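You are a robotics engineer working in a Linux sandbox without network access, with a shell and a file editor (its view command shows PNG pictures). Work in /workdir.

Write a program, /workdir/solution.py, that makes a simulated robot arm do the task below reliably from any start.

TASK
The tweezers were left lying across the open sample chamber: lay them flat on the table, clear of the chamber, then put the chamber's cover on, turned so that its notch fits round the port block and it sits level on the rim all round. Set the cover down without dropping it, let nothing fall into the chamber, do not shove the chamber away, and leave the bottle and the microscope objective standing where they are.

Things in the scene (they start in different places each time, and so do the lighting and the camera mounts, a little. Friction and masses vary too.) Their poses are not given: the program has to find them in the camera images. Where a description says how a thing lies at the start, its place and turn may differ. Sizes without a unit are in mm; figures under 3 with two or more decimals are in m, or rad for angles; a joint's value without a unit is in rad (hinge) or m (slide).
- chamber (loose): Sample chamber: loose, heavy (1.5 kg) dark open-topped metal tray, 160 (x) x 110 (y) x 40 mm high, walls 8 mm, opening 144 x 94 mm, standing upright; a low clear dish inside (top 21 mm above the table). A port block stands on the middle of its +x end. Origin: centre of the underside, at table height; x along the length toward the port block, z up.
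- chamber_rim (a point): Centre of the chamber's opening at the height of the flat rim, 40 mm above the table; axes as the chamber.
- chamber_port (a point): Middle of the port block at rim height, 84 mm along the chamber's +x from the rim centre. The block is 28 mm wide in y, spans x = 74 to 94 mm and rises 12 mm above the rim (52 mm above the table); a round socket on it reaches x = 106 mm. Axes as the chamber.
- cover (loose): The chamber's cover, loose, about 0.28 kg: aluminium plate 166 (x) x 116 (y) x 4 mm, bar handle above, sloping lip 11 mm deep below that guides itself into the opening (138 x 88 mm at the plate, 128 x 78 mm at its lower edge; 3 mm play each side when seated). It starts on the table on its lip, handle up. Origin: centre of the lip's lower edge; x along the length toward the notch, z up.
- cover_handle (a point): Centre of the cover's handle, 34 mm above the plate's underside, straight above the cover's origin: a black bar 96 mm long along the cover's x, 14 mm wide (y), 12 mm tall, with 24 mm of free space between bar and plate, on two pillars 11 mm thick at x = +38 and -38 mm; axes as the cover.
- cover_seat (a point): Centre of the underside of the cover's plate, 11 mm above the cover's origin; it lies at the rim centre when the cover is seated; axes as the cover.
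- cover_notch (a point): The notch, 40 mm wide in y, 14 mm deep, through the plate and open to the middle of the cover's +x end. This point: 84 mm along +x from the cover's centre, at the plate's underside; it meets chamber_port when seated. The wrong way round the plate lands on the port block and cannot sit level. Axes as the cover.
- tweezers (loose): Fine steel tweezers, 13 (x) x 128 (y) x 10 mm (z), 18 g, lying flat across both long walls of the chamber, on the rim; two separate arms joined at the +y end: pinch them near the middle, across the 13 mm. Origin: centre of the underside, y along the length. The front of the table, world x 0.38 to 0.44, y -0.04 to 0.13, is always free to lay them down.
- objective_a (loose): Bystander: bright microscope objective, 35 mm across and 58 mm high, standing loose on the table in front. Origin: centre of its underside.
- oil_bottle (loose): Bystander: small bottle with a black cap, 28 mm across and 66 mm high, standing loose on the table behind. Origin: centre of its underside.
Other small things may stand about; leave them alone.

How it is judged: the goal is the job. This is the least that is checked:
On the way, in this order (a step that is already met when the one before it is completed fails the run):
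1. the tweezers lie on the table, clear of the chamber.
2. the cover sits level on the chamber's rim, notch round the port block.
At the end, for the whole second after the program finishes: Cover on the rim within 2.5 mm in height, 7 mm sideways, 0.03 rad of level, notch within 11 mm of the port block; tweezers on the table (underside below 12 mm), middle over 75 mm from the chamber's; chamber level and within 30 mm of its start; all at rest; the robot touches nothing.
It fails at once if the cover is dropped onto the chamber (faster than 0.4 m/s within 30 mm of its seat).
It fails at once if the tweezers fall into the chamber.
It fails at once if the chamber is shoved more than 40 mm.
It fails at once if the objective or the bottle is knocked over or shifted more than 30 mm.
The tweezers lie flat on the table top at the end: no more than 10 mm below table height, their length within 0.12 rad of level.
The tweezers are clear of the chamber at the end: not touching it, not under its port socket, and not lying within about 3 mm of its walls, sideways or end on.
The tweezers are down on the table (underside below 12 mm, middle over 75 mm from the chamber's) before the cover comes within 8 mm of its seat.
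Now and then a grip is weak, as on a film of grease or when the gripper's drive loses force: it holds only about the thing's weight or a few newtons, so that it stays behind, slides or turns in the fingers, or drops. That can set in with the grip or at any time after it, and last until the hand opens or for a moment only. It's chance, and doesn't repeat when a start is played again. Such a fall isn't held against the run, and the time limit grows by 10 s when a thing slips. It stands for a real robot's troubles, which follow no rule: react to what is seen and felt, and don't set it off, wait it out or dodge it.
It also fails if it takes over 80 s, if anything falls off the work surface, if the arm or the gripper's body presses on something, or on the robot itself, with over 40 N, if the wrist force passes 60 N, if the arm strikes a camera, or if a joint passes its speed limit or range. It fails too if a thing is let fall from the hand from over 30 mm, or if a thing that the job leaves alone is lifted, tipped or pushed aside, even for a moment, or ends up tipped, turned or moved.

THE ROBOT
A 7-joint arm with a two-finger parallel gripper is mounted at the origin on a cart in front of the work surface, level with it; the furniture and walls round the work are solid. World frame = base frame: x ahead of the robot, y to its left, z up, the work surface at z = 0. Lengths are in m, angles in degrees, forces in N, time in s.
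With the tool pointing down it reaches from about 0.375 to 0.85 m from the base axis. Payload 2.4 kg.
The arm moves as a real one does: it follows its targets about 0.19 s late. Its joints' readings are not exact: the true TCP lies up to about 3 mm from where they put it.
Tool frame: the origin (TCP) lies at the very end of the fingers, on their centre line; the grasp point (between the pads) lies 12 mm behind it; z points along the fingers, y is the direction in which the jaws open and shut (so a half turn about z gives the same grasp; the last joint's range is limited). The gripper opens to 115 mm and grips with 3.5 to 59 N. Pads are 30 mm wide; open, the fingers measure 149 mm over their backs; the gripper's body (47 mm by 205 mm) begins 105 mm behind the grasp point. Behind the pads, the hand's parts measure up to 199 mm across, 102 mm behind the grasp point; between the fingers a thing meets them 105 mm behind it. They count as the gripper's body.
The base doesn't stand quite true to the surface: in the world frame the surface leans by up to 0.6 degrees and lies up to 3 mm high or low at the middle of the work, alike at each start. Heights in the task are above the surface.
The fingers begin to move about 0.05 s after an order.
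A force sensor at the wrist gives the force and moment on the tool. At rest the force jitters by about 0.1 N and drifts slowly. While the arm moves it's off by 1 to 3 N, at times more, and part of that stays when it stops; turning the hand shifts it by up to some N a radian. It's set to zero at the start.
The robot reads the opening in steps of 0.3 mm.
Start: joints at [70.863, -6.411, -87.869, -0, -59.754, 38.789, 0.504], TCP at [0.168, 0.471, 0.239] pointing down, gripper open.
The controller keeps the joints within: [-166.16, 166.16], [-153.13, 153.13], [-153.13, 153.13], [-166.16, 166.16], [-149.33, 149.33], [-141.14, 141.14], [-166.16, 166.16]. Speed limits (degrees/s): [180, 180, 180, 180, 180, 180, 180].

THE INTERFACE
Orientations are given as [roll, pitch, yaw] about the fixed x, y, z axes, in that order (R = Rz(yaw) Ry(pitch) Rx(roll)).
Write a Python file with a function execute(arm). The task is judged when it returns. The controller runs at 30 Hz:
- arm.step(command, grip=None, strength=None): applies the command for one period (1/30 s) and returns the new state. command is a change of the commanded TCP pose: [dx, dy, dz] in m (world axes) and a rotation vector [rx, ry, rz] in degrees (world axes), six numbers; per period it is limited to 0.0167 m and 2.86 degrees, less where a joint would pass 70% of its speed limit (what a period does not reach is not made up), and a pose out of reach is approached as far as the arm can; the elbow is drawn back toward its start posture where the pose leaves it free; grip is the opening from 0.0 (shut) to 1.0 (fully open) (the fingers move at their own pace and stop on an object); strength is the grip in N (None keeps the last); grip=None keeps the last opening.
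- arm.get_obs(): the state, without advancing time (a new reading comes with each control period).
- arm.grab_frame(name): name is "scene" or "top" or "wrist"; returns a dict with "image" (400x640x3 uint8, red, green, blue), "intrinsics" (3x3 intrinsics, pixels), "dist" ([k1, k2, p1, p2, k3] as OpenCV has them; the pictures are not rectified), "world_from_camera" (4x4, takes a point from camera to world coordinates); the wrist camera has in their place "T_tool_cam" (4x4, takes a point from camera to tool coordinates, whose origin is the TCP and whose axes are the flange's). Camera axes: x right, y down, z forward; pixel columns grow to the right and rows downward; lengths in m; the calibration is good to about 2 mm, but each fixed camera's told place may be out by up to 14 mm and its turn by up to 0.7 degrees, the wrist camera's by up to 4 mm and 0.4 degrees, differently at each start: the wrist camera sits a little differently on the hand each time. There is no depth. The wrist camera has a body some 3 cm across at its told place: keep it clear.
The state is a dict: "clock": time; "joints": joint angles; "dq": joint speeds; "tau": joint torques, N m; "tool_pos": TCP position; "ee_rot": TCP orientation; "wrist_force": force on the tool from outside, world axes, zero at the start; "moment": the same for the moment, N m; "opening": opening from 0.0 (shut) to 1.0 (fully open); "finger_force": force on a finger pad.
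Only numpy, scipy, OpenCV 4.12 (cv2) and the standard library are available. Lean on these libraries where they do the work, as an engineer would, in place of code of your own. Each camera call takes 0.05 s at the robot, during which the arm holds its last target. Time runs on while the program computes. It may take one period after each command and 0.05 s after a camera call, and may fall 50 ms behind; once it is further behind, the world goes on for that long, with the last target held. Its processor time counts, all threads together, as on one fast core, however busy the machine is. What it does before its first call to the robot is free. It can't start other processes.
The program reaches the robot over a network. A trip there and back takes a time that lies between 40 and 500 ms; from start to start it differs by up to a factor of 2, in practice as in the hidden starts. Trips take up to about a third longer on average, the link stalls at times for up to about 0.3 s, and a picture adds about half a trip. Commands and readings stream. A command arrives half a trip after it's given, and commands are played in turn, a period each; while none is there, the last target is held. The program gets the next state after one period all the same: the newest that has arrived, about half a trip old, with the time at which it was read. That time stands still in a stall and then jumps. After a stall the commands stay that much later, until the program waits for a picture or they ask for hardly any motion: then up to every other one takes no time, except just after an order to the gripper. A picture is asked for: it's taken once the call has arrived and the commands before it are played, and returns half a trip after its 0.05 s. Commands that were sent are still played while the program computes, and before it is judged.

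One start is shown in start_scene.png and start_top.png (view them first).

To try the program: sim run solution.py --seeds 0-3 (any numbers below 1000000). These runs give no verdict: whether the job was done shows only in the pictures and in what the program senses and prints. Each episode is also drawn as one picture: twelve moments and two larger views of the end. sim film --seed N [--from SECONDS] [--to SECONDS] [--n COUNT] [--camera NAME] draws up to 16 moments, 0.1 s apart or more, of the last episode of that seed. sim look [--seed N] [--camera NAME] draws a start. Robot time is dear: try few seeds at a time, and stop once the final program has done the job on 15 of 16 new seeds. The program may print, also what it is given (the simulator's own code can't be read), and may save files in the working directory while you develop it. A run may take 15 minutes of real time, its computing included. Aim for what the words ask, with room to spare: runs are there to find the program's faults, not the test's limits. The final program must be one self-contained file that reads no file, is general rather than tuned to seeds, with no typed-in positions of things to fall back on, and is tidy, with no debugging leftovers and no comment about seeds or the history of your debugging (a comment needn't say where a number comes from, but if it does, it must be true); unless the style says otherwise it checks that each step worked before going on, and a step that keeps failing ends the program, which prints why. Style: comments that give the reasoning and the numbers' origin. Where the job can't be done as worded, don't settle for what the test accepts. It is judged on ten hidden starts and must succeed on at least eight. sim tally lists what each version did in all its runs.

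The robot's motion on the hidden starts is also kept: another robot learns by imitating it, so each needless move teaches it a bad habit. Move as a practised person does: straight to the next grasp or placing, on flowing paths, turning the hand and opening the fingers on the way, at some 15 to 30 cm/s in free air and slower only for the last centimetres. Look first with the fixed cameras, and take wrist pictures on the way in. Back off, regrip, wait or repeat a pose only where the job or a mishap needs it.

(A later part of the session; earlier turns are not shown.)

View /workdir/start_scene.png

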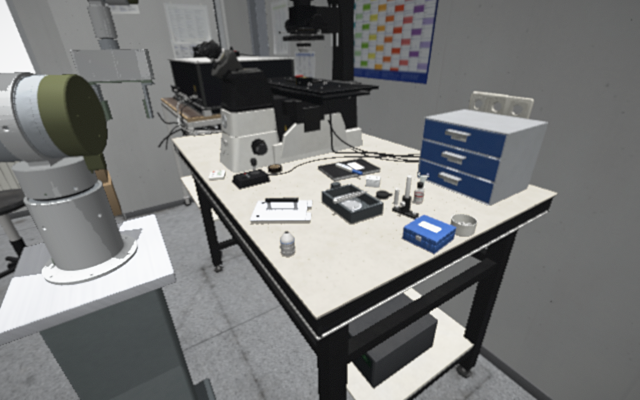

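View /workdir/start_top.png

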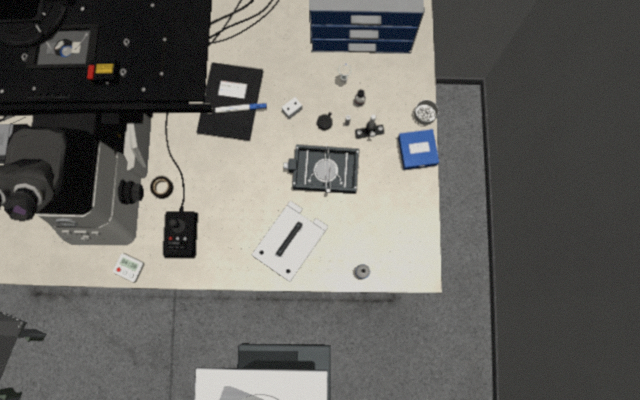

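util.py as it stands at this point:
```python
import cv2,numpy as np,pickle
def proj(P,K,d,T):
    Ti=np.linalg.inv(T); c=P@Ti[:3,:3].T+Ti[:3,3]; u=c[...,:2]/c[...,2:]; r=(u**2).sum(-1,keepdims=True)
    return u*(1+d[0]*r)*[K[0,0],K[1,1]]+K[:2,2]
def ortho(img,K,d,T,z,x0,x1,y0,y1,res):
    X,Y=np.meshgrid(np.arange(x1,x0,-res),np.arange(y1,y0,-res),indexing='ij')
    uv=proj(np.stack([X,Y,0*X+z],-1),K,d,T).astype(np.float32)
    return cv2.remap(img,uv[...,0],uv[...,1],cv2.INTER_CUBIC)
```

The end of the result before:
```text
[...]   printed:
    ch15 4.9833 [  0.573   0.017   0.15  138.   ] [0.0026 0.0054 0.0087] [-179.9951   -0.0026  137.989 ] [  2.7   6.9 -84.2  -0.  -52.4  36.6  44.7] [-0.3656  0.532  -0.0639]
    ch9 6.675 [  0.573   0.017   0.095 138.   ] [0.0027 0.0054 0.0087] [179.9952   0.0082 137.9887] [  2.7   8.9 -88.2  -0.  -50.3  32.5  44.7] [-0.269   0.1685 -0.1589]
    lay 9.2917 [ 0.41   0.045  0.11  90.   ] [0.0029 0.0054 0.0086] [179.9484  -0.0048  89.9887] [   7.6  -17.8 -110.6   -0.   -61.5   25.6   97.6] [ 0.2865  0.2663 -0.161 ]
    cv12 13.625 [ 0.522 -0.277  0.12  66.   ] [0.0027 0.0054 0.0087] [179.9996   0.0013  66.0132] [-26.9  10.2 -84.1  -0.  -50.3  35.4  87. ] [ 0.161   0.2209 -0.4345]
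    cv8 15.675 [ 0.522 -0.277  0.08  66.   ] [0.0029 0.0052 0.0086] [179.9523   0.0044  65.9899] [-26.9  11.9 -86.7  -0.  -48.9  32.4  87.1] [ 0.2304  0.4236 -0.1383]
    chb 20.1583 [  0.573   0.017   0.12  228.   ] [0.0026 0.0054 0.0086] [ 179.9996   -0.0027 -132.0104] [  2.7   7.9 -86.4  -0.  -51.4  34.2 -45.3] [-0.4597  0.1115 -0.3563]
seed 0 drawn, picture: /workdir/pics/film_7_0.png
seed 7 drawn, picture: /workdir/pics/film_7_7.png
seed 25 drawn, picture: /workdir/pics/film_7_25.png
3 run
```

```bash
cd /workdir; python3 -c "
from util import *
rows=[]
for n in ('ch15','ch9','cv12','cv8'):
    rows.append(np.hstack([[p for p in pickle.load(open(f'data/p1_{s}.pkl','rb'))[0] if p[0]==n][0][1]['image'] for s in (0,7,25)]))
cv2.imwrite('m.png',np.vstack(rows)[...,::-1])
np.set_printoptions(precision=4,suppress=True,linewidth=200)
for s in (0,7,25):
  P,L=pickle.load(open(f'data/p1_{s}.pkl','rb')); print(P[2][1]['T_tool_cam'],P[2][1]['intrinsics'],P[2][1]['dist'])
P,L=pickle.load(open('data/p1_0.pkl','rb'))
for i,(c,o) in enumerate(L[:260]):
  if i%4==0: print(i,round(o['clock'],2),c,o['tool_pos']-c[:3]-[.0027,.0058,.0093],o['ee_rot'].round(1),o['wrist_force'].round(1),round(o['opening'],3))
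"
```

View /workdir/m.png

```text
[[-0.0008  0.9683  0.2496 -0.0773]
 [-1.     -0.0007 -0.0006 -0.0088]
 [-0.0004 -0.2496  0.9683 -0.1929]
 [ 0.      0.      0.      1.    ]] [[290.7672   0.     317.0307]
 [  0.     290.7672 200.063 ]
 [  0.       0.       1.    ]] [-0.0429  0.      0.      0.      0.    ]
[[-0.0008  0.9683  0.2496 -0.0773]
 [-1.     -0.0007 -0.0006 -0.0088]
 [-0.0004 -0.2496  0.9683 -0.1929]
 [ 0.      0.      0.      1.    ]] [[290.7672   0.     317.0307]
 [  0.     290.7672 200.063 ]
 [  0.       0.       1.    ]] [-0.0429  0.      0.      0.      0.    ]
[[-0.0008  0.9683  0.2496 -0.0773]
 [-1.     -0.0007 -0.0006 -0.0088]
 [-0.0004 -0.2496  0.9683 -0.1929]
 [ 0.      0.      0.      1.    ]] [[290.7672   0.     317.0307]
 [  0.     290.7672 200.063 ]
 [  0.       0.       1.    ]] [-0.0429  0.      0.      0.      0.    ]
0 0.47 [  0.1654   0.4649   0.2293 250.3283] [-0.0028 -0.0055 -0.0091] [ 179.9   -1.1 -109.6] [-0.  -0.4 -1. ] 1.001
4 0.62 [  0.1678   0.4608   0.2293 249.4416] [-0.0051 -0.0014 -0.0091] [ 179.9   -1.1 -109.6] [-0.4 -0.2 -1. ] 1.001
8 0.72 [  0.173    0.4515   0.2293 247.4469] [-0.0102  0.0082 -0.0087] [ 179.9   -1.  -109.7] [-0.4  0.1 -0.6] 1.001
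12 0.88 [  0.1809   0.4377   0.2292 244.4347] [-0.0138  0.0212 -0.0025] [ 179.9   -0.3 -110.9] [-0.7 -0.2 -0.4] 1.001
16 1.02 [  0.1913   0.4198   0.229  240.4952] [-0.0188  0.031  -0.0002] [ 179.9   -0.1 -112.8] [ 0.9  0.5 -0.6] 1.001
20 1.15 [  0.2039   0.3983   0.2286 235.7191] [-0.0231  0.0387  0.0004] [ 179.9   -0.  -115.8] [ 0.7  0.3 -0.4] 1.001
24 1.28 [  0.2186   0.3739   0.228  230.1967] [-0.0268  0.0454  0.0013] [ 180.     0.  -119.7] [-1.3  0.3  0. ] 1.001
28 1.42 [  0.235    0.347    0.227  224.0186] [-0.0305  0.0511  0.0021] [ 180.     0.  -124.4] [-0.2 -0.1 -2. ] 1.001
32 1.54 [  0.2531   0.3182   0.2256 217.2751] [-0.0348  0.0573  0.0032] [ 180.     0.1 -129.5] [ 0.2  1.4 -0.3] 1.001
36 1.68 [  0.2725   0.2881   0.2237 210.0567] [-0.0368  0.0594  0.0042] [ 180.     0.1 -136. ] [ 0.8 -0.8 -0.8] 1.001
40 1.81 [  0.293    0.2571   0.2213 202.4539] [-0.0405  0.0638  0.0055] [ 179.9    0.1 -142.2] [ 0.8  0.2 -1.7] 1.001
44 1.94 [  0.3144   0.2257   0.2184 194.5571] [-0.0426  0.0654  0.0067] [ 179.9    0.2 -149.4] [ 4.1 -1.5 -0.9] 1.001
48 2.08 [  0.3364   0.1943   0.2149 186.4569] [-0.0443  0.0661  0.0079] [ 179.9    0.2 -156.9] [ 2.1 -1.7 -0.7] 1.001
52 2.22 [  0.3589   0.1634   0.2109 178.2435] [-0.0441  0.064   0.0089] [ 179.9    0.2 -165.3] [ 0.6 -3.5  0.5] 1.001
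56 2.34 [  0.3816   0.1332   0.2064 170.0075] [-0.0474  0.0642  0.0106] [ 179.9    0.1 -172.8] [ 3.4 -1.1 -0.8] 1.001
60 2.48 [  0.4042   0.1042   0.2014 161.8394] [-0.0486  0.0621  0.0122] [179.9   0.2 179. ] [ 1.9 -2.   0. ] 1.001
64 2.61 [  0.4264   0.0766   0.196  153.8296] [-0.0509  0.0588  0.0104] [-179.9   -0.2  170.8] [ 2.1 -4.4 -1.4] 1.001
68 2.75 [  0.4481   0.0506   0.1904 146.0685] [-0.0485  0.0544  0.0111] [-179.9   -0.1  162.1] [ 4.1 -2.4 -2.6] 1.001
72 2.88 [  0.4689   0.0265   0.1846 138.6466] [-0.0482  0.0529  0.0118] [-180.    -0.1  154.6] [ 3.2 -5.9 -0.2] 1.001
76 3.02 [  0.4886   0.0045   0.1788 131.6543] [-0.0438  0.0477  0.0116] [179.9   0.1 146.4] [ 1.5 -8.4  1.9] 1.001
80 3.15 [  0.5069  -0.0154   0.173  125.1822] [-0.0417  0.0434  0.0114] [180.    0.  138.9] [ 2.8 -5.3 -0.7] 1.001
84 3.28 [  0.5235  -0.0329   0.1676 119.3206] [-0.0389  0.0387  0.0109] [180.  -0. 132.] [ 3.1 -6.8 -0.8] 1.001
88 3.41 [  0.5382  -0.0479   0.1626 114.1601] [-0.0366  0.035   0.0104] [-180.    -0.   125.9] [ 0.5 -7.   0.5] 1.001
92 3.55 [  0.5507  -0.0604   0.1582 109.791 ] [-0.0315  0.0287  0.0088] [-180.    -0.   119.6] [ 2.2 -8.  -1.9] 1.001
96 3.68 [  0.5607  -0.0702   0.1546 106.3038] [-0.0269  0.0233  0.0071] [-179.9   -0.1  114.5] [ 1.3 -7.3 -0. ] 1.001
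100 3.81 [  0.5679  -0.0771   0.1519 103.789 ] [-0.0225  0.0184  0.0054] [-179.9   -0.1  110.4] [ 1.8 -7.3 -0.9] 1.001
104 3.94 [  0.572   -0.0811   0.1504 102.3371] [-0.0166  0.0123  0.0031] [-179.9   -0.1  106.8] [ 0.4 -6.4 -1.7] 1.001
108 4.08 [  0.573  -0.082   0.15  102.   ] [-0.0088  0.0057  0.001 ] [-179.9   -0.1  104.1] [ 1.1 -8.3 -0.3] 1.001
112 4.22 [  0.573  -0.082   0.15  102.   ] [-0.0032  0.0016  0.0001] [-180.    -0.   102.7] [ 1.  -7.9  0. ] 1.001
116 4.35 [  0.573  -0.082   0.15  102.   ] [-0.0012  0.0006 -0.0002] [-180.    -0.   102.2] [ 0.4 -7.4 -1. ] 1.001
120 4.48 [  0.573  -0.082   0.15  102.   ] [-0.0003  0.0004  0.0001] [180.    0.  102.1] [ 0.4 -6.9 -0.6] 1.001
124 4.61 [  0.573  -0.082   0.15  102.   ] [-0.0001  0.0003  0.0001] [180.   0. 102.] [ 0.3 -7.  -0.4] 1.001
128 4.74 [  0.573  -0.082   0.15  102.   ] [-0.0001  0.0002  0.    ] [-180.    0.  102.] [ 0.3 -7.1 -0.4] 1.001
132 4.88 [  0.573  -0.082   0.15  102.   ] [-0.      0.0001 -0.    ] [-180.    0.  102.] [ 0.3 -7.1 -0.4] 1.001
136 5.17 [  0.573   -0.082    0.1448 102.    ] [0.     0.     0.0052] [-180.    0.  102.] [ 0.2 -7.2 -0.4] 0.993
140 5.31 [  0.573   -0.082    0.1321 102.    ] [ 0.0002 -0.      0.0175] [-180.    0.  102.] [ 0.4 -7.4 -0.7] 0.876
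144 5.44 [  0.573   -0.082    0.1166 102.    ] [ 0.0029 -0.0004  0.0279] [179.7   0.1 102. ] [ 0.9 -7.2  1. ] 0.734
148 5.57 [  0.573   -0.082    0.1029 102.    ] [ 0.0005 -0.0001  0.0276] [180.   0. 102.] [-0.4 -7.9  0.5] 0.6
152 5.71 [  0.573   -0.082    0.0954 102.    ] [-0.0001  0.      0.0187] [-179.9   -0.   102. ] [ 1.  -8.4  0.5] 0.447
156 5.83 [  0.573  -0.082   0.095 102.   ] [-0.0006  0.0001  0.008 ] [-179.9   -0.   102. ] [ 0.8 -7.8 -0.5] 0.347
160 5.97 [  0.573  -0.082   0.095 102.   ] [-0.0006  0.0001  0.0013] [-179.9   -0.   102. ] [ 0.6 -7.4 -0.4] 0.33
164 6.11 [  0.573  -0.082   0.095 102.   ] [ 0.0004 -0.      0.0009] [180.   0. 102.] [ 0.5 -6.8 -0.4] 0.33
168 6.23 [  0.573  -0.082   0.095 102.   ] [ 0.0004 -0.      0.0006] [180.   0. 102.] [ 0.3 -7.1 -0.4] 0.33
172 6.36 [  0.573  -0.082   0.095 102.   ] [ 0.0004 -0.      0.0005] [180.   0. 102.] [ 0.5 -7.  -0.4] 0.33
176 6.5 [  0.573  -0.082   0.095 102.   ] [ 0.0002  0.     -0.    ] [180.   0. 102.] [ 0.3 -7.  -0.4] 0.33
180 6.79 [  0.5722  -0.0814   0.0951 101.9392] [ 0.001  -0.0006 -0.0001] [180.   0. 102.] [ 0.5 -6.9 -0.4] 0.33
184 6.92 [  0.566   -0.0765   0.0956 101.4844] [ 0.0074 -0.0055 -0.0008] [179.9   0.  102. ] [ 0.3 -6.8  0.1] 0.33
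188 7.05 [  0.5547  -0.0678   0.0967 100.6545] [ 0.0162 -0.014  -0.0046] [-179.9   -0.   101.6] [ 1.3 -7.7 -0.3] 0.33
192 7.19 [ 0.5395 -0.0559  0.0981 99.533 ] [ 0.0231 -0.0209 -0.0048] [-179.8   -0.   101. ] [ 0.7 -6.9  0.5] 0.33
196 7.33 [ 0.5214 -0.0418  0.0997 98.2031] [ 0.0302 -0.0247 -0.0032] [180.    0.  100.2] [ 1.7 -6.9 -0.3] 0.33
200 7.45 [ 0.5017 -0.0264  0.1016 96.7483] [ 0.0357 -0.0282 -0.0029] [179.9   0.   99.2] [-0.2 -5.6 -0.4] 0.33
204 7.58 [ 0.4813 -0.0106  0.1034 95.2517] [ 0.0383 -0.0298 -0.0027] [179.9   0.   97.9] [ 1.6 -7.2 -1.4] 0.33
208 7.72 [ 0.4616  0.0048  0.1053 93.7969] [ 0.0394 -0.0303 -0.0023] [179.9   0.   96.6] [ 0.  -6.6 -0.8] 0.33
212 7.85 [ 0.4435  0.0189  0.1069 92.467 ] [ 0.0379 -0.029  -0.002 ] [179.8   0.   95.1] [ 1.  -6.9  0.2] 0.33
216 7.98 [ 0.4283  0.0308  0.1083 91.3455] [ 0.034  -0.0258 -0.0013] [179.8   0.   93.7] [-1.9 -7.7 -0.4] 0.33
220 8.11 [ 0.417   0.0395  0.1094 90.5156] [ 0.0287 -0.0216 -0.0006] [179.8  -0.   92.5] [-0.6 -7.4  0.7] 0.33
224 8.26 [ 0.4108  0.0444  0.1099 90.0608] [ 0.0183 -0.0134  0.0004] [179.7  -0.   91.3] [ 0.5 -7.7 -0.6] 0.33
228 8.38 [ 0.41   0.045  0.11  90.   ] [ 0.0096 -0.0066  0.0012] [179.7  -0.   90.6] [-1.  -8.1 -0.2] 0.33
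232 8.52 [ 0.41   0.045  0.11  90.   ] [ 0.0029 -0.0017  0.0008] [179.9  -0.   90.2] [-0.9 -6.5 -0.4] 0.33
236 8.65 [ 0.41   0.045  0.11  90.   ] [ 0.001  -0.0005  0.0001] [179.9  -0.   90. ] [-0.4 -8.  -0.8] 0.33
240 8.79 [ 0.41   0.045  0.11  90.   ] [ 0.0004 -0.0003 -0.0002] [180.   0.  90.] [-0.  -7.3 -0.4] 0.33
244 8.92 [ 0.41   0.045  0.11  90.   ] [ 0.0003 -0.0002 -0.0002] [180.   0.  90.] [-0.3 -7.3 -0.3] 0.33
248 9.06 [ 0.41   0.045  0.11  90.   ] [ 0.0002 -0.0001 -0.0001] [180.   0.  90.] [-0.4 -7.4 -0.3] 0.33
252 9.45 [ 0.41    0.0449  0.11   89.9942] [ 0.0001  0.0001 -0.0001] [180.  -0.  90.] [-0.3 -7.4 -0.4] 0.33
256 9.62 [ 0.411   0.0423  0.1101 89.8586] [-0.0009  0.0027 -0.0002] [180.  -0.  90.] [-0.2 -7.3 -0.3] 0.33
```

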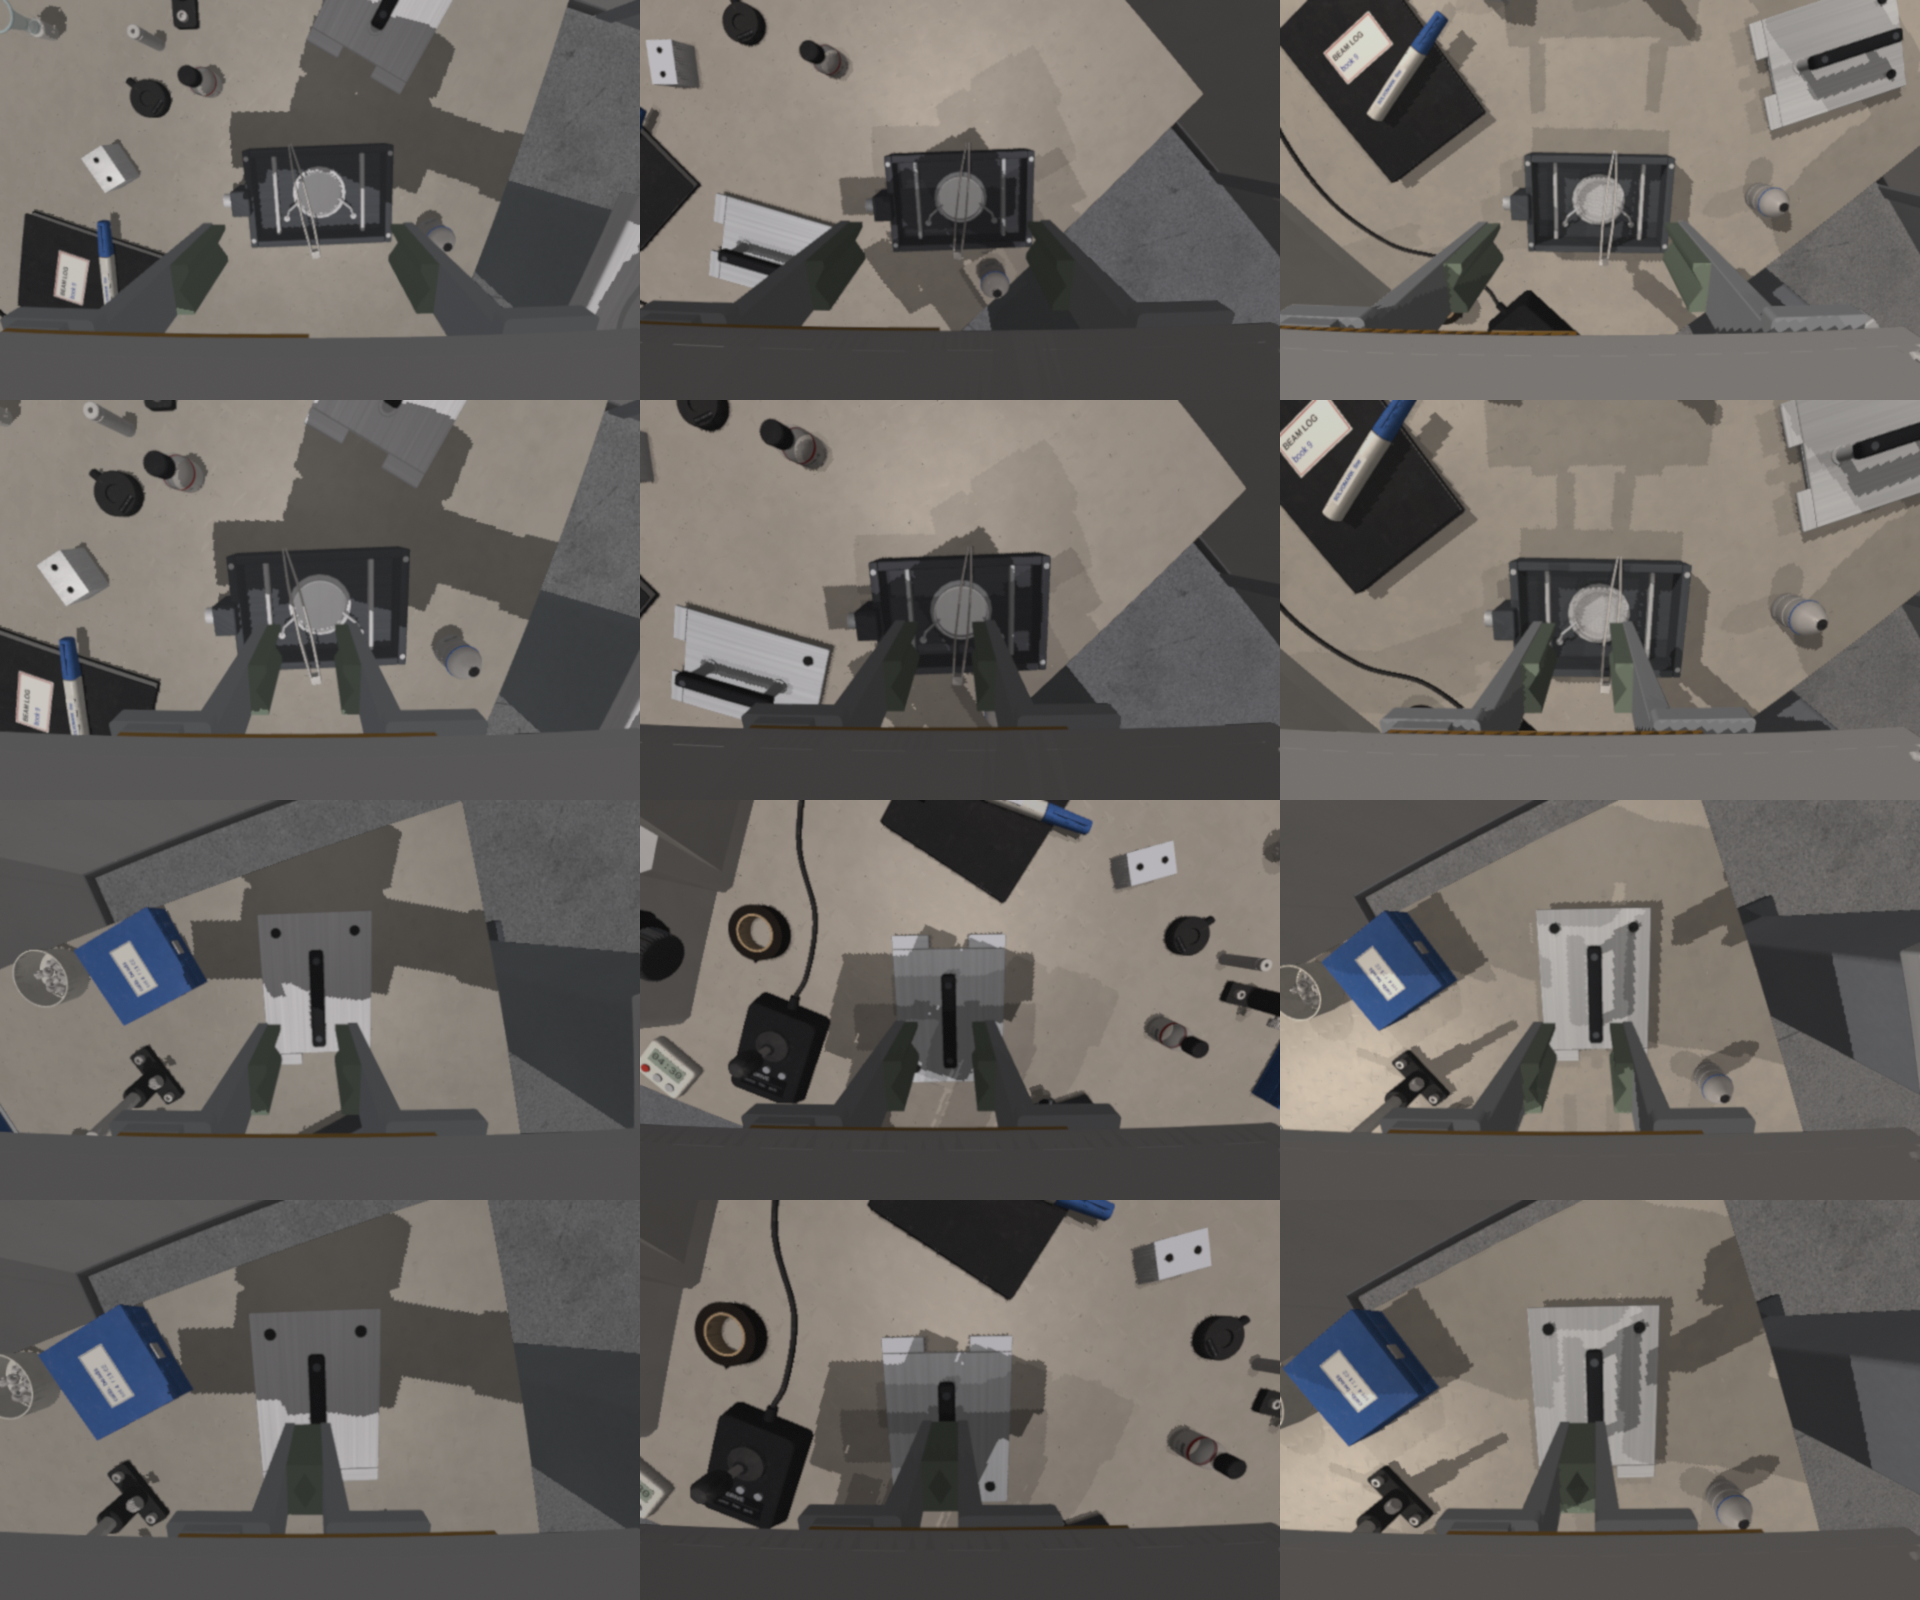

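```bash
cd /workdir; python3 -c "
from util import *
def G(s,n): return [p for p in pickle.load(open(f'data/p1_{s}.pkl','rb'))[0] if p[0]==n][0][1]['image']
z=lambda a,k:(255*(cv2.resize(a,None,fx=k,fy=k,interpolation=cv2.INTER_CUBIC)/255.)**.7*1.15).clip(0,255).astype(np.uint8)
cv2.imwrite('m.png',np.vstack([np.hstack([z(G(0,'ch9')[130:330,190:430],4),z(G(25,'ch9')[130:330,190:430],4)]),np.hstack([z(G(7,'ch9')[130:330,190:430],4),z(G(25,'cv8')[130:330,190:430],4)])])[...,::-1])
cv2.imwrite('m2.png',np.vstack([z(G(s,'w0')[200:350,80:560],4) for s in (0,7,25)])[...,::-1])
"
```

View /workdir/m.png

View /workdir/m2.png

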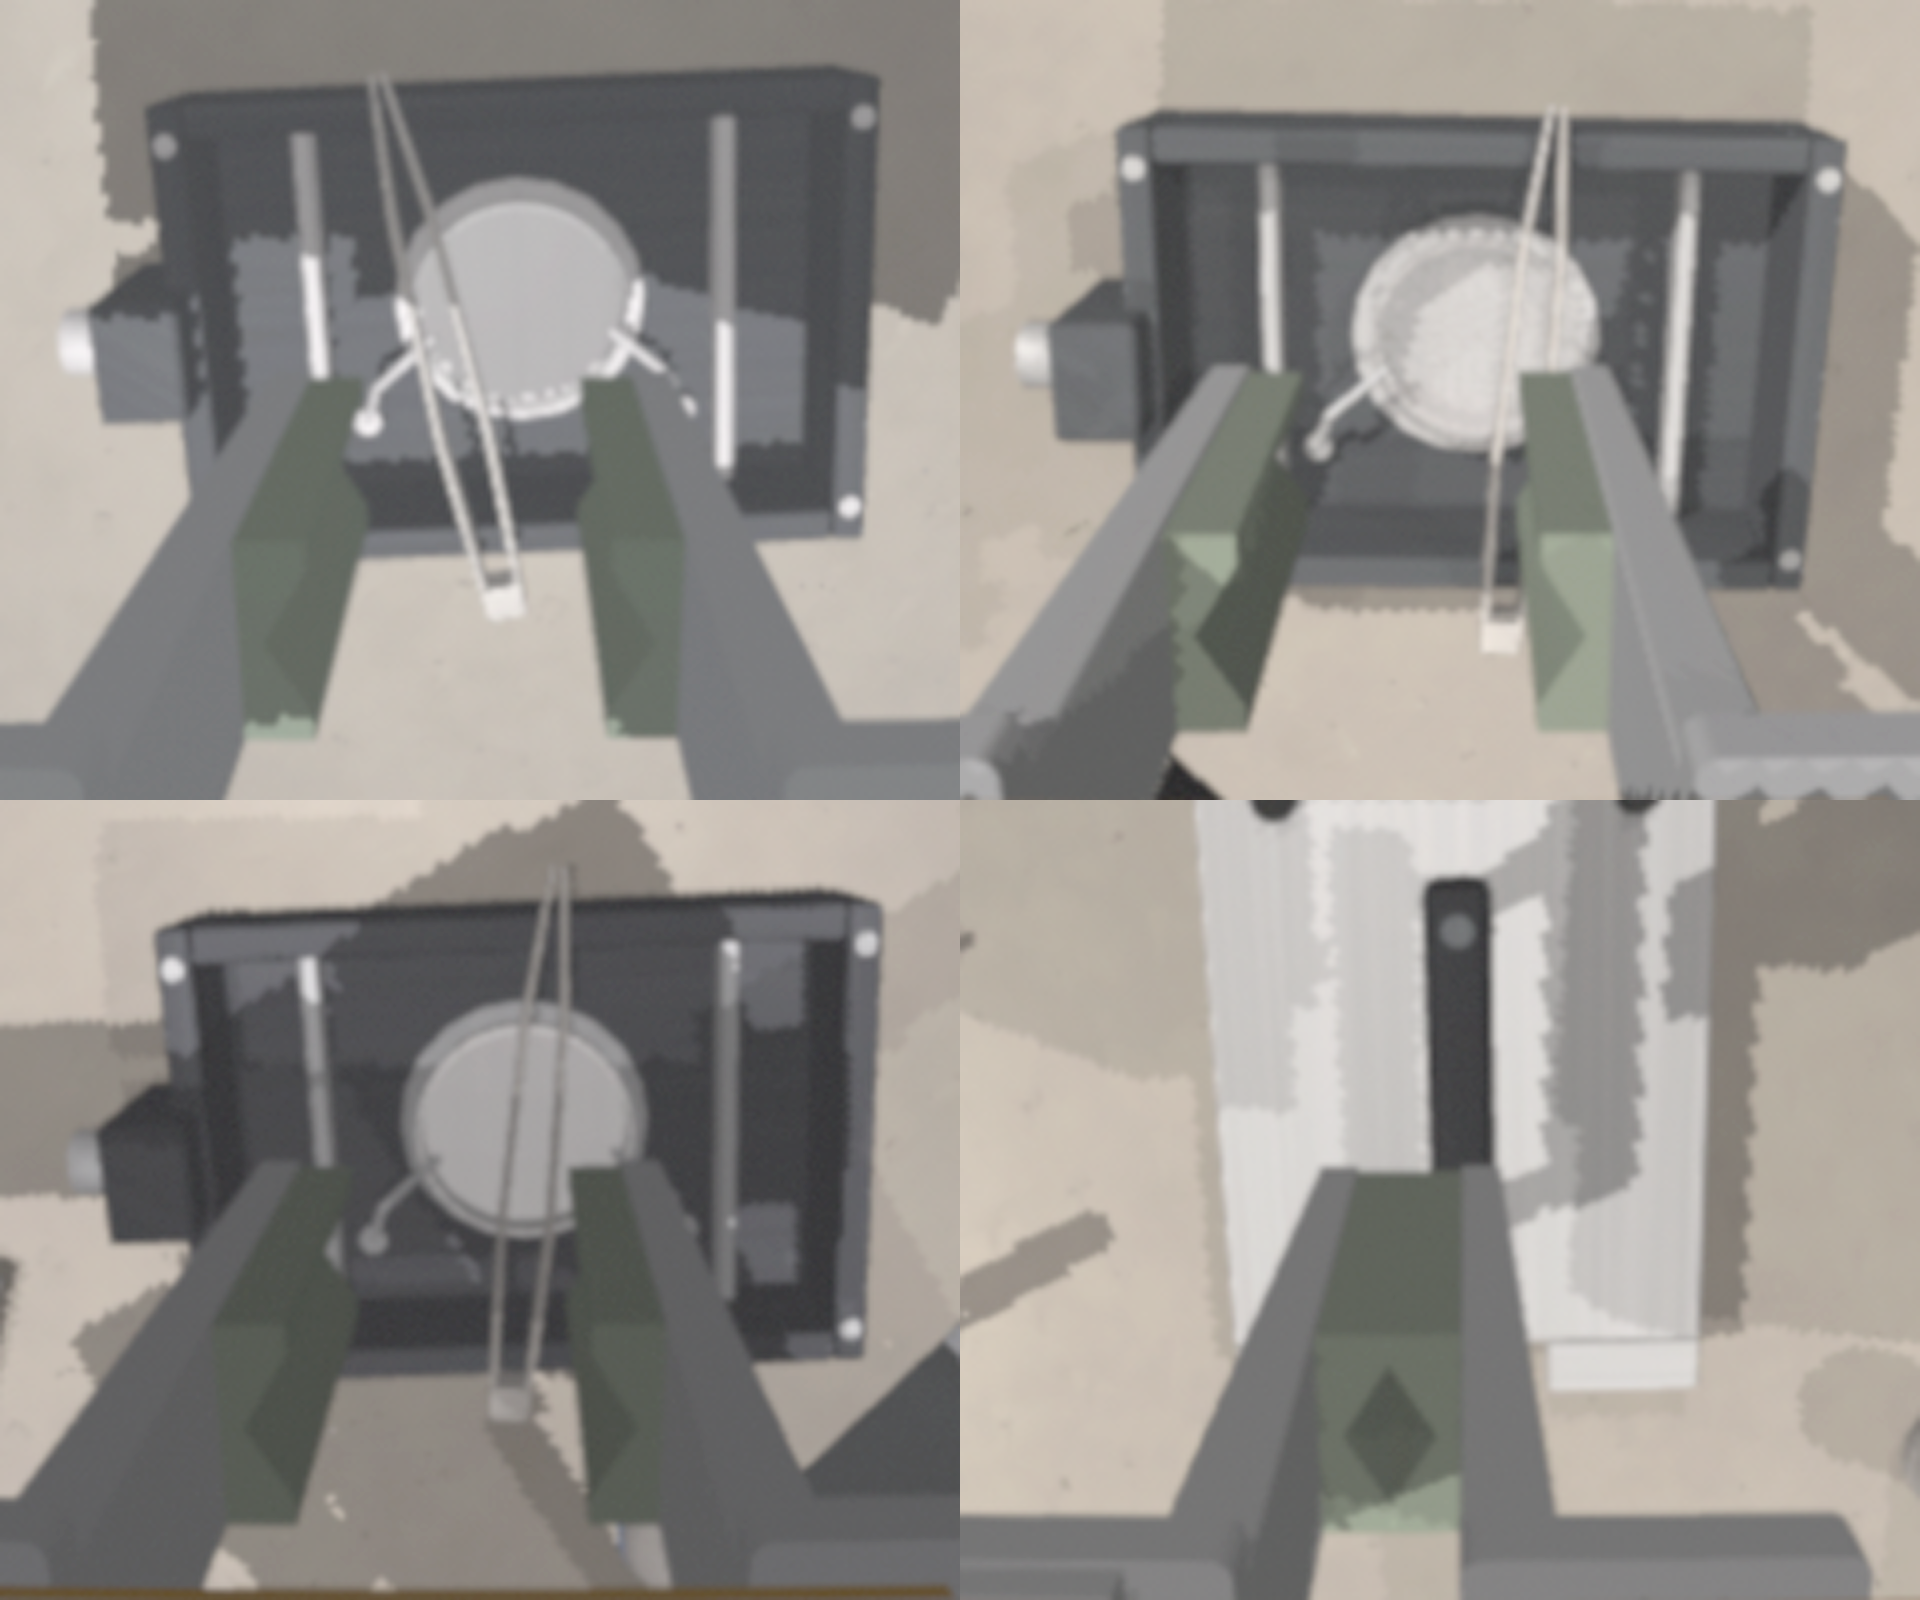

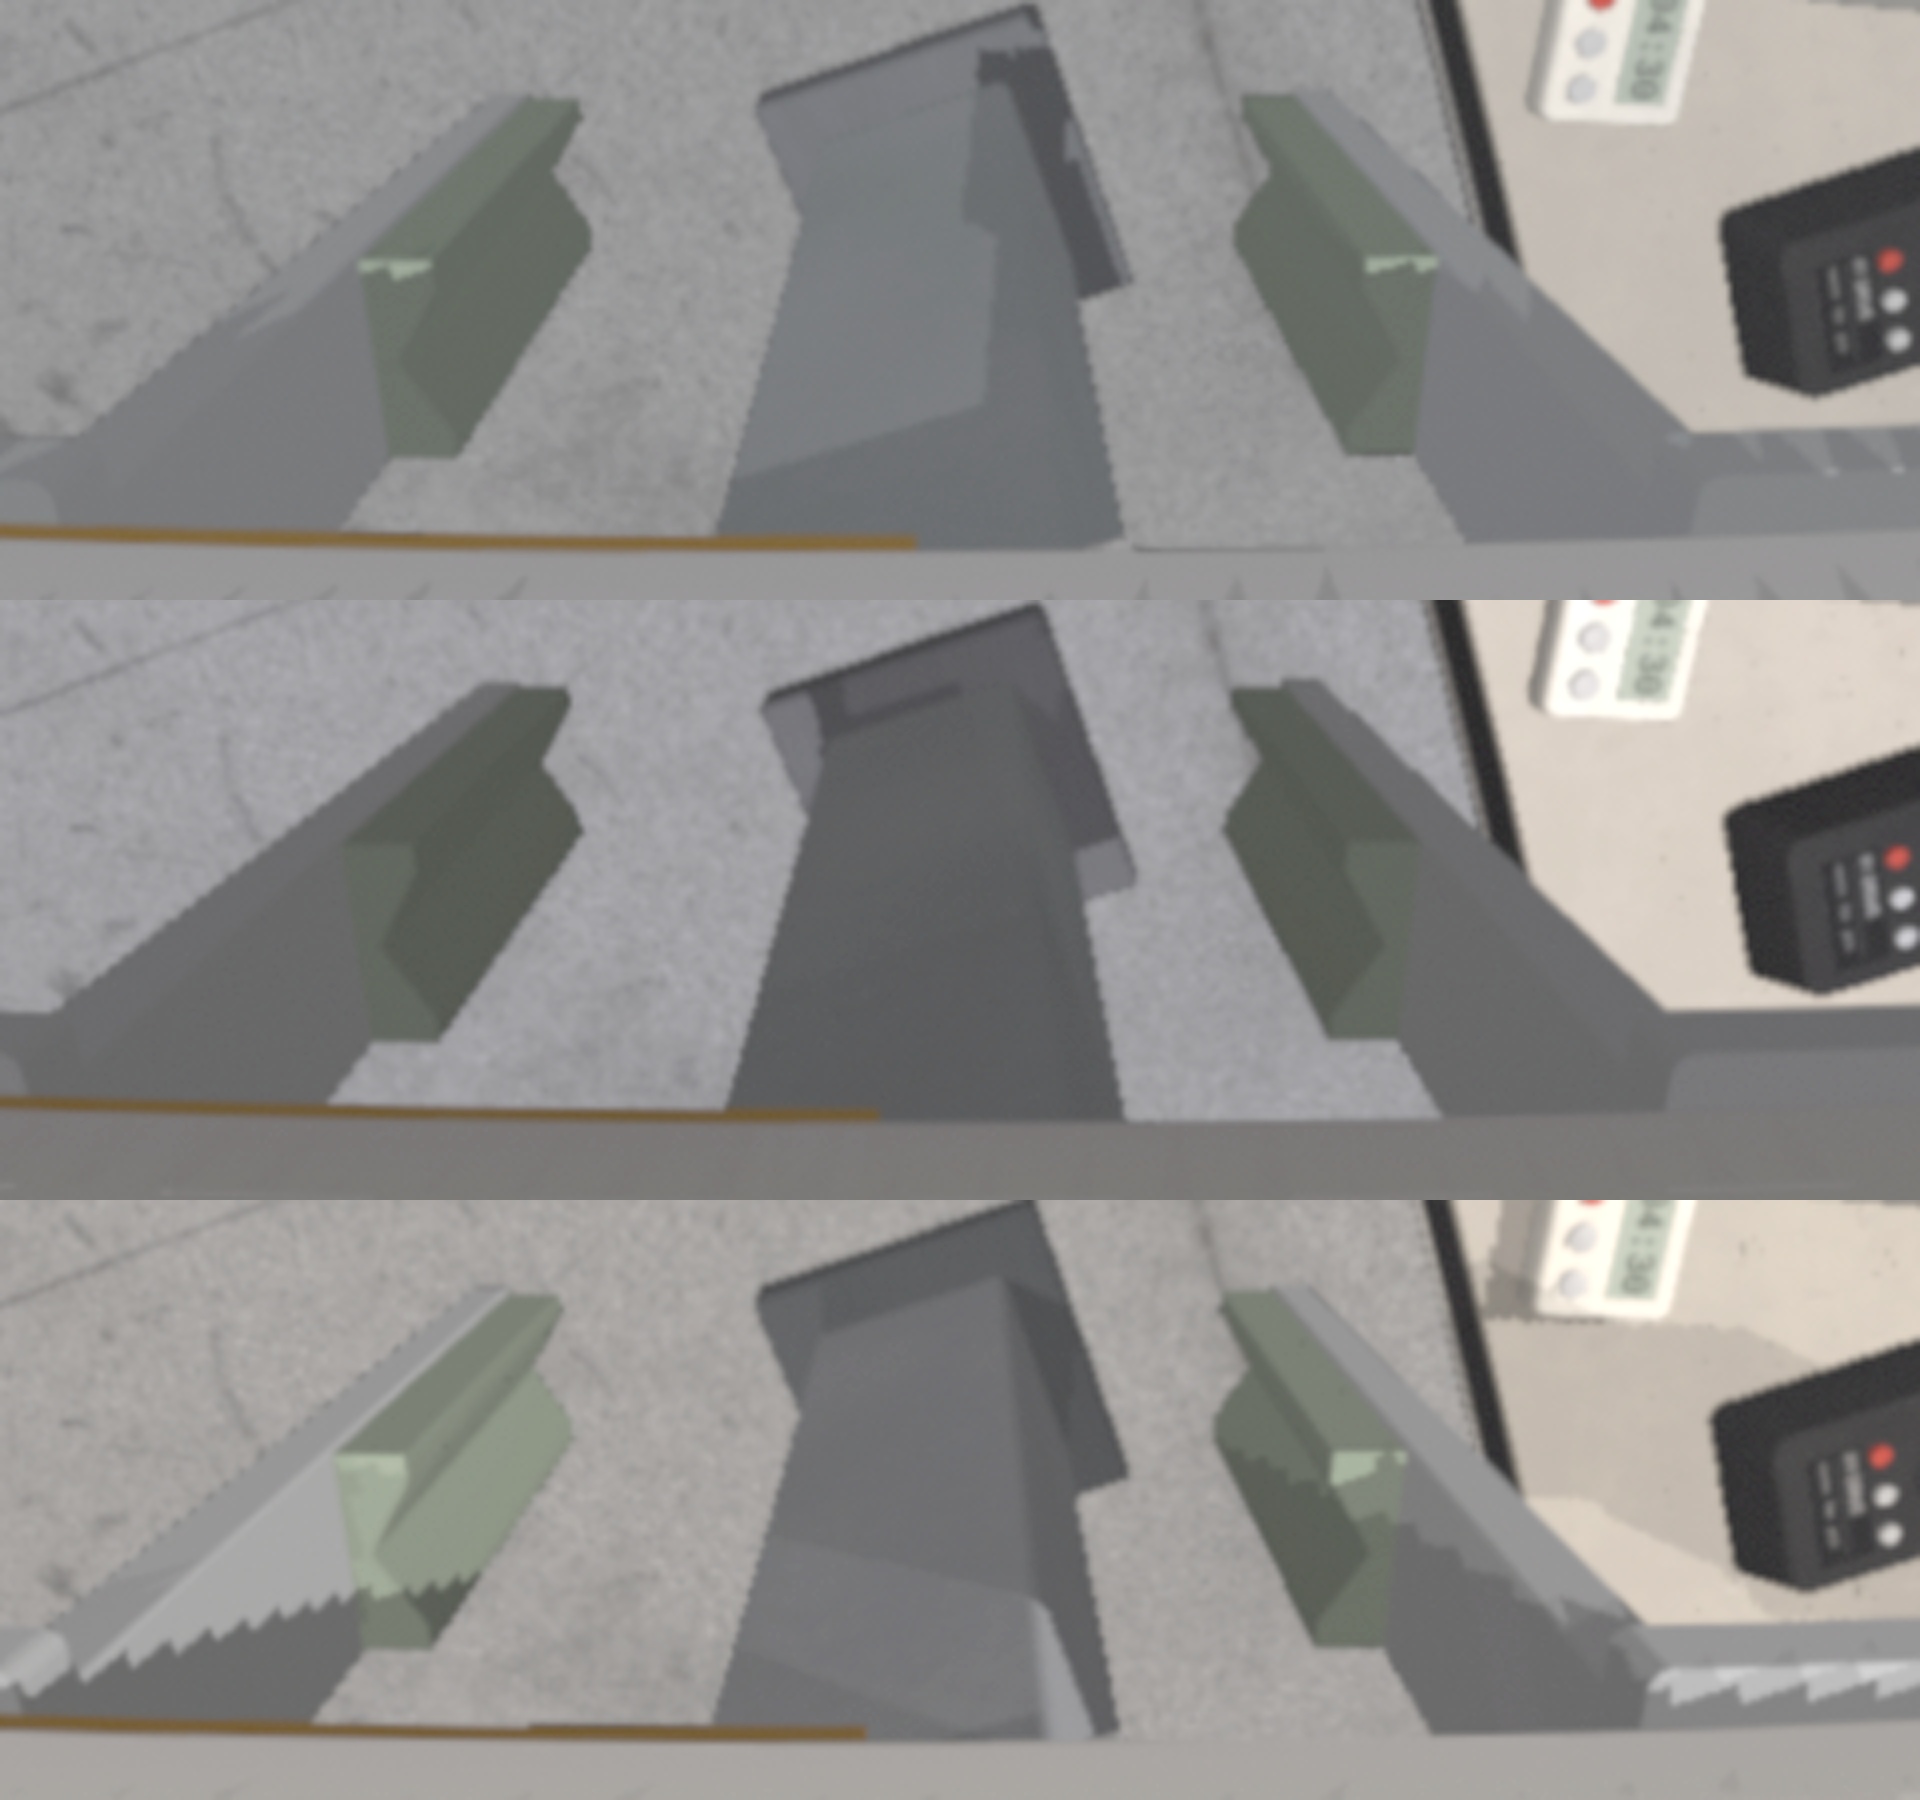

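```bash
cd /workdir; for s in $(seq 30 45); do sim look --seed $s --camera wrist; done | tail -1
cat > vis.py <<'E'
import cv2
import numpy as np
from scipy.optimize import least_squares
from scipy.spatial.transform import Rotation
MM=1e-3
def frame(pos=(0,0,0),yaw=0.):
    T=np.eye(4); T[:3,:3]=Rotation.from_euler("z",yaw,degrees=True).as_matrix(); T[:3,3]=pos; return T
def apply(T,p): return np.asarray(p,float)@T[:3,:3].T+T[:3,3]
def nudged(T,d):
    D=np.eye(4); D[:3,:3]=cv2.Rodrigues(np.array(d[3:],float))[0]; D[:3,3]=d[:3]; return T@D
def toolT(o):
    T=np.eye(4);T[:3,:3]=Rotation.from_euler('xyz',o['ee_rot'],degrees=True).as_matrix();T[:3,3]=o['tool_pos'];return T
class View:
    def __init__(s,f,T):
        s.rgb=f['image'];s.K=f['intrinsics'];s.dist=f['dist'];s.pose=T
        s.light=np.log(cv2.cvtColor(s.rgb,cv2.COLOR_RGB2GRAY).astype(np.float32)+15)
    def project(s,p):
        return cv2.projectPoints(apply(np.linalg.inv(s.pose),p),np.zeros(3),np.zeros(3),s.K,s.dist)[0][:,0]
    def plan(s,img,T,nx,ny,res):
        P=np.linalg.inv(s.pose)@T
        H=P[:3][:,[0,1,3]]@np.array([[res,0,-res*(nx-1)/2],[0,res,-res*(ny-1)/2],[0,0,1]])
        m=cv2.initUndistortRectifyMap(s.K,s.dist,np.linalg.inv(H),np.eye(3),(nx,ny),cv2.CV_32FC1)
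        return cv2.remap(img,*m,cv2.INTER_CUBIC,borderMode=cv2.BORDER_REPLICATE)
E
cat > t1.py <<'E'
from vis import *; import pickle
np.set_printoptions(precision=2,suppress=True,linewidth=200)
def G(s,n): return [p for p in pickle.load(open(f'data/p1_{s}.pkl','rb'))[0] if p[0]==n][0][1:]
# hand-read pad corners (x4 crop of the start picture)
f,o=G(7,'w0'); v=View(f,f['T_tool_cam'])
for name,uv in dict(tipLf=(568,88),tipRf=(1232,88),tipLb=(583,230),tipRb=(1224,230),tipLo=(517,88),topLo=(343,243),topLi=(413,243),topLb=(440,442),topLbo=(372,442),topRb=(1330,438),topRbo=(1398,438)).items():
    p=(np.array(uv)+.5)/4-.5+[80,200]; u=cv2.undistortPoints(p[None,None],v.K,v.dist)[0,0]; d=v.pose[:3,:3]@[*u,1]; c=v.pose[:3,3]
    x=.015 if 'b' in name else -.015
    print(name,'z=0',(c-d*c[2]/d[2])*1e3,'x fixed',(c+d*(x-c[0])/d[0])*1e3)
C=pickle.load(open('data/coarse.pkl','rb')); rows=[]
for s in (0,7,25):
    r=[]
    for n,k,z in (('ch15',0,.04),('ch9',0,.048),('cv12',1,.015)):
        f,o=G(s,n); v=View(f,toolT(o)@f['T_tool_cam']); c=C[s][k]
        im=v.plan(v.rgb,frame((c[0],c[1],z),c[2]),640,480,.0004); im=(255*(im/255.)**.7).astype(np.uint8)
        r.append(im)
    rows.append(np.hstack(r))
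cv2.imwrite('m.png',np.vstack(rows)[...,::-1])
E
python3 t1.py
```

View /workdir/m.png

```text
picture: /workdir/pics/look_87.png
tipLf z=0 [-11.9   58.07   0.  ] x fixed [-15.    54.9   -9.14]
tipRf z=0 [-12.01 -58.36   0.  ] x fixed [-15.   -56.09  -8.84]
tipLb z=0 [15.26 57.64  0.  ] x fixed [15.   57.45 -0.55]
tipRb z=0 [ 15.11 -58.65  -0.  ] x fixed [ 15.   -58.59  -0.22]
tipLo z=0 [-11.87  67.13   0.  ] x fixed [-15.    63.5   -9.22]
topLo z=0 [ 18.25 102.47   0.  ] x fixed [-15.    63.77 -67.12]
topLi z=0 [18.11 89.34  0.  ] x fixed [-15.    55.3  -66.94]
topLb z=0 [60.22 89.38  0.  ] x fixed [ 15.    57.11 -63.43]
topLbo z=0 [ 60.47 102.81   0.  ] x fixed [ 15.    65.99 -63.67]
topRb z=0 [ 58.86 -81.98   0.  ] x fixed [ 15.   -58.4  -62.14]
topRbo z=0 [ 59.04 -95.22   0.  ] x fixed [ 15.   -67.3  -62.31]
```

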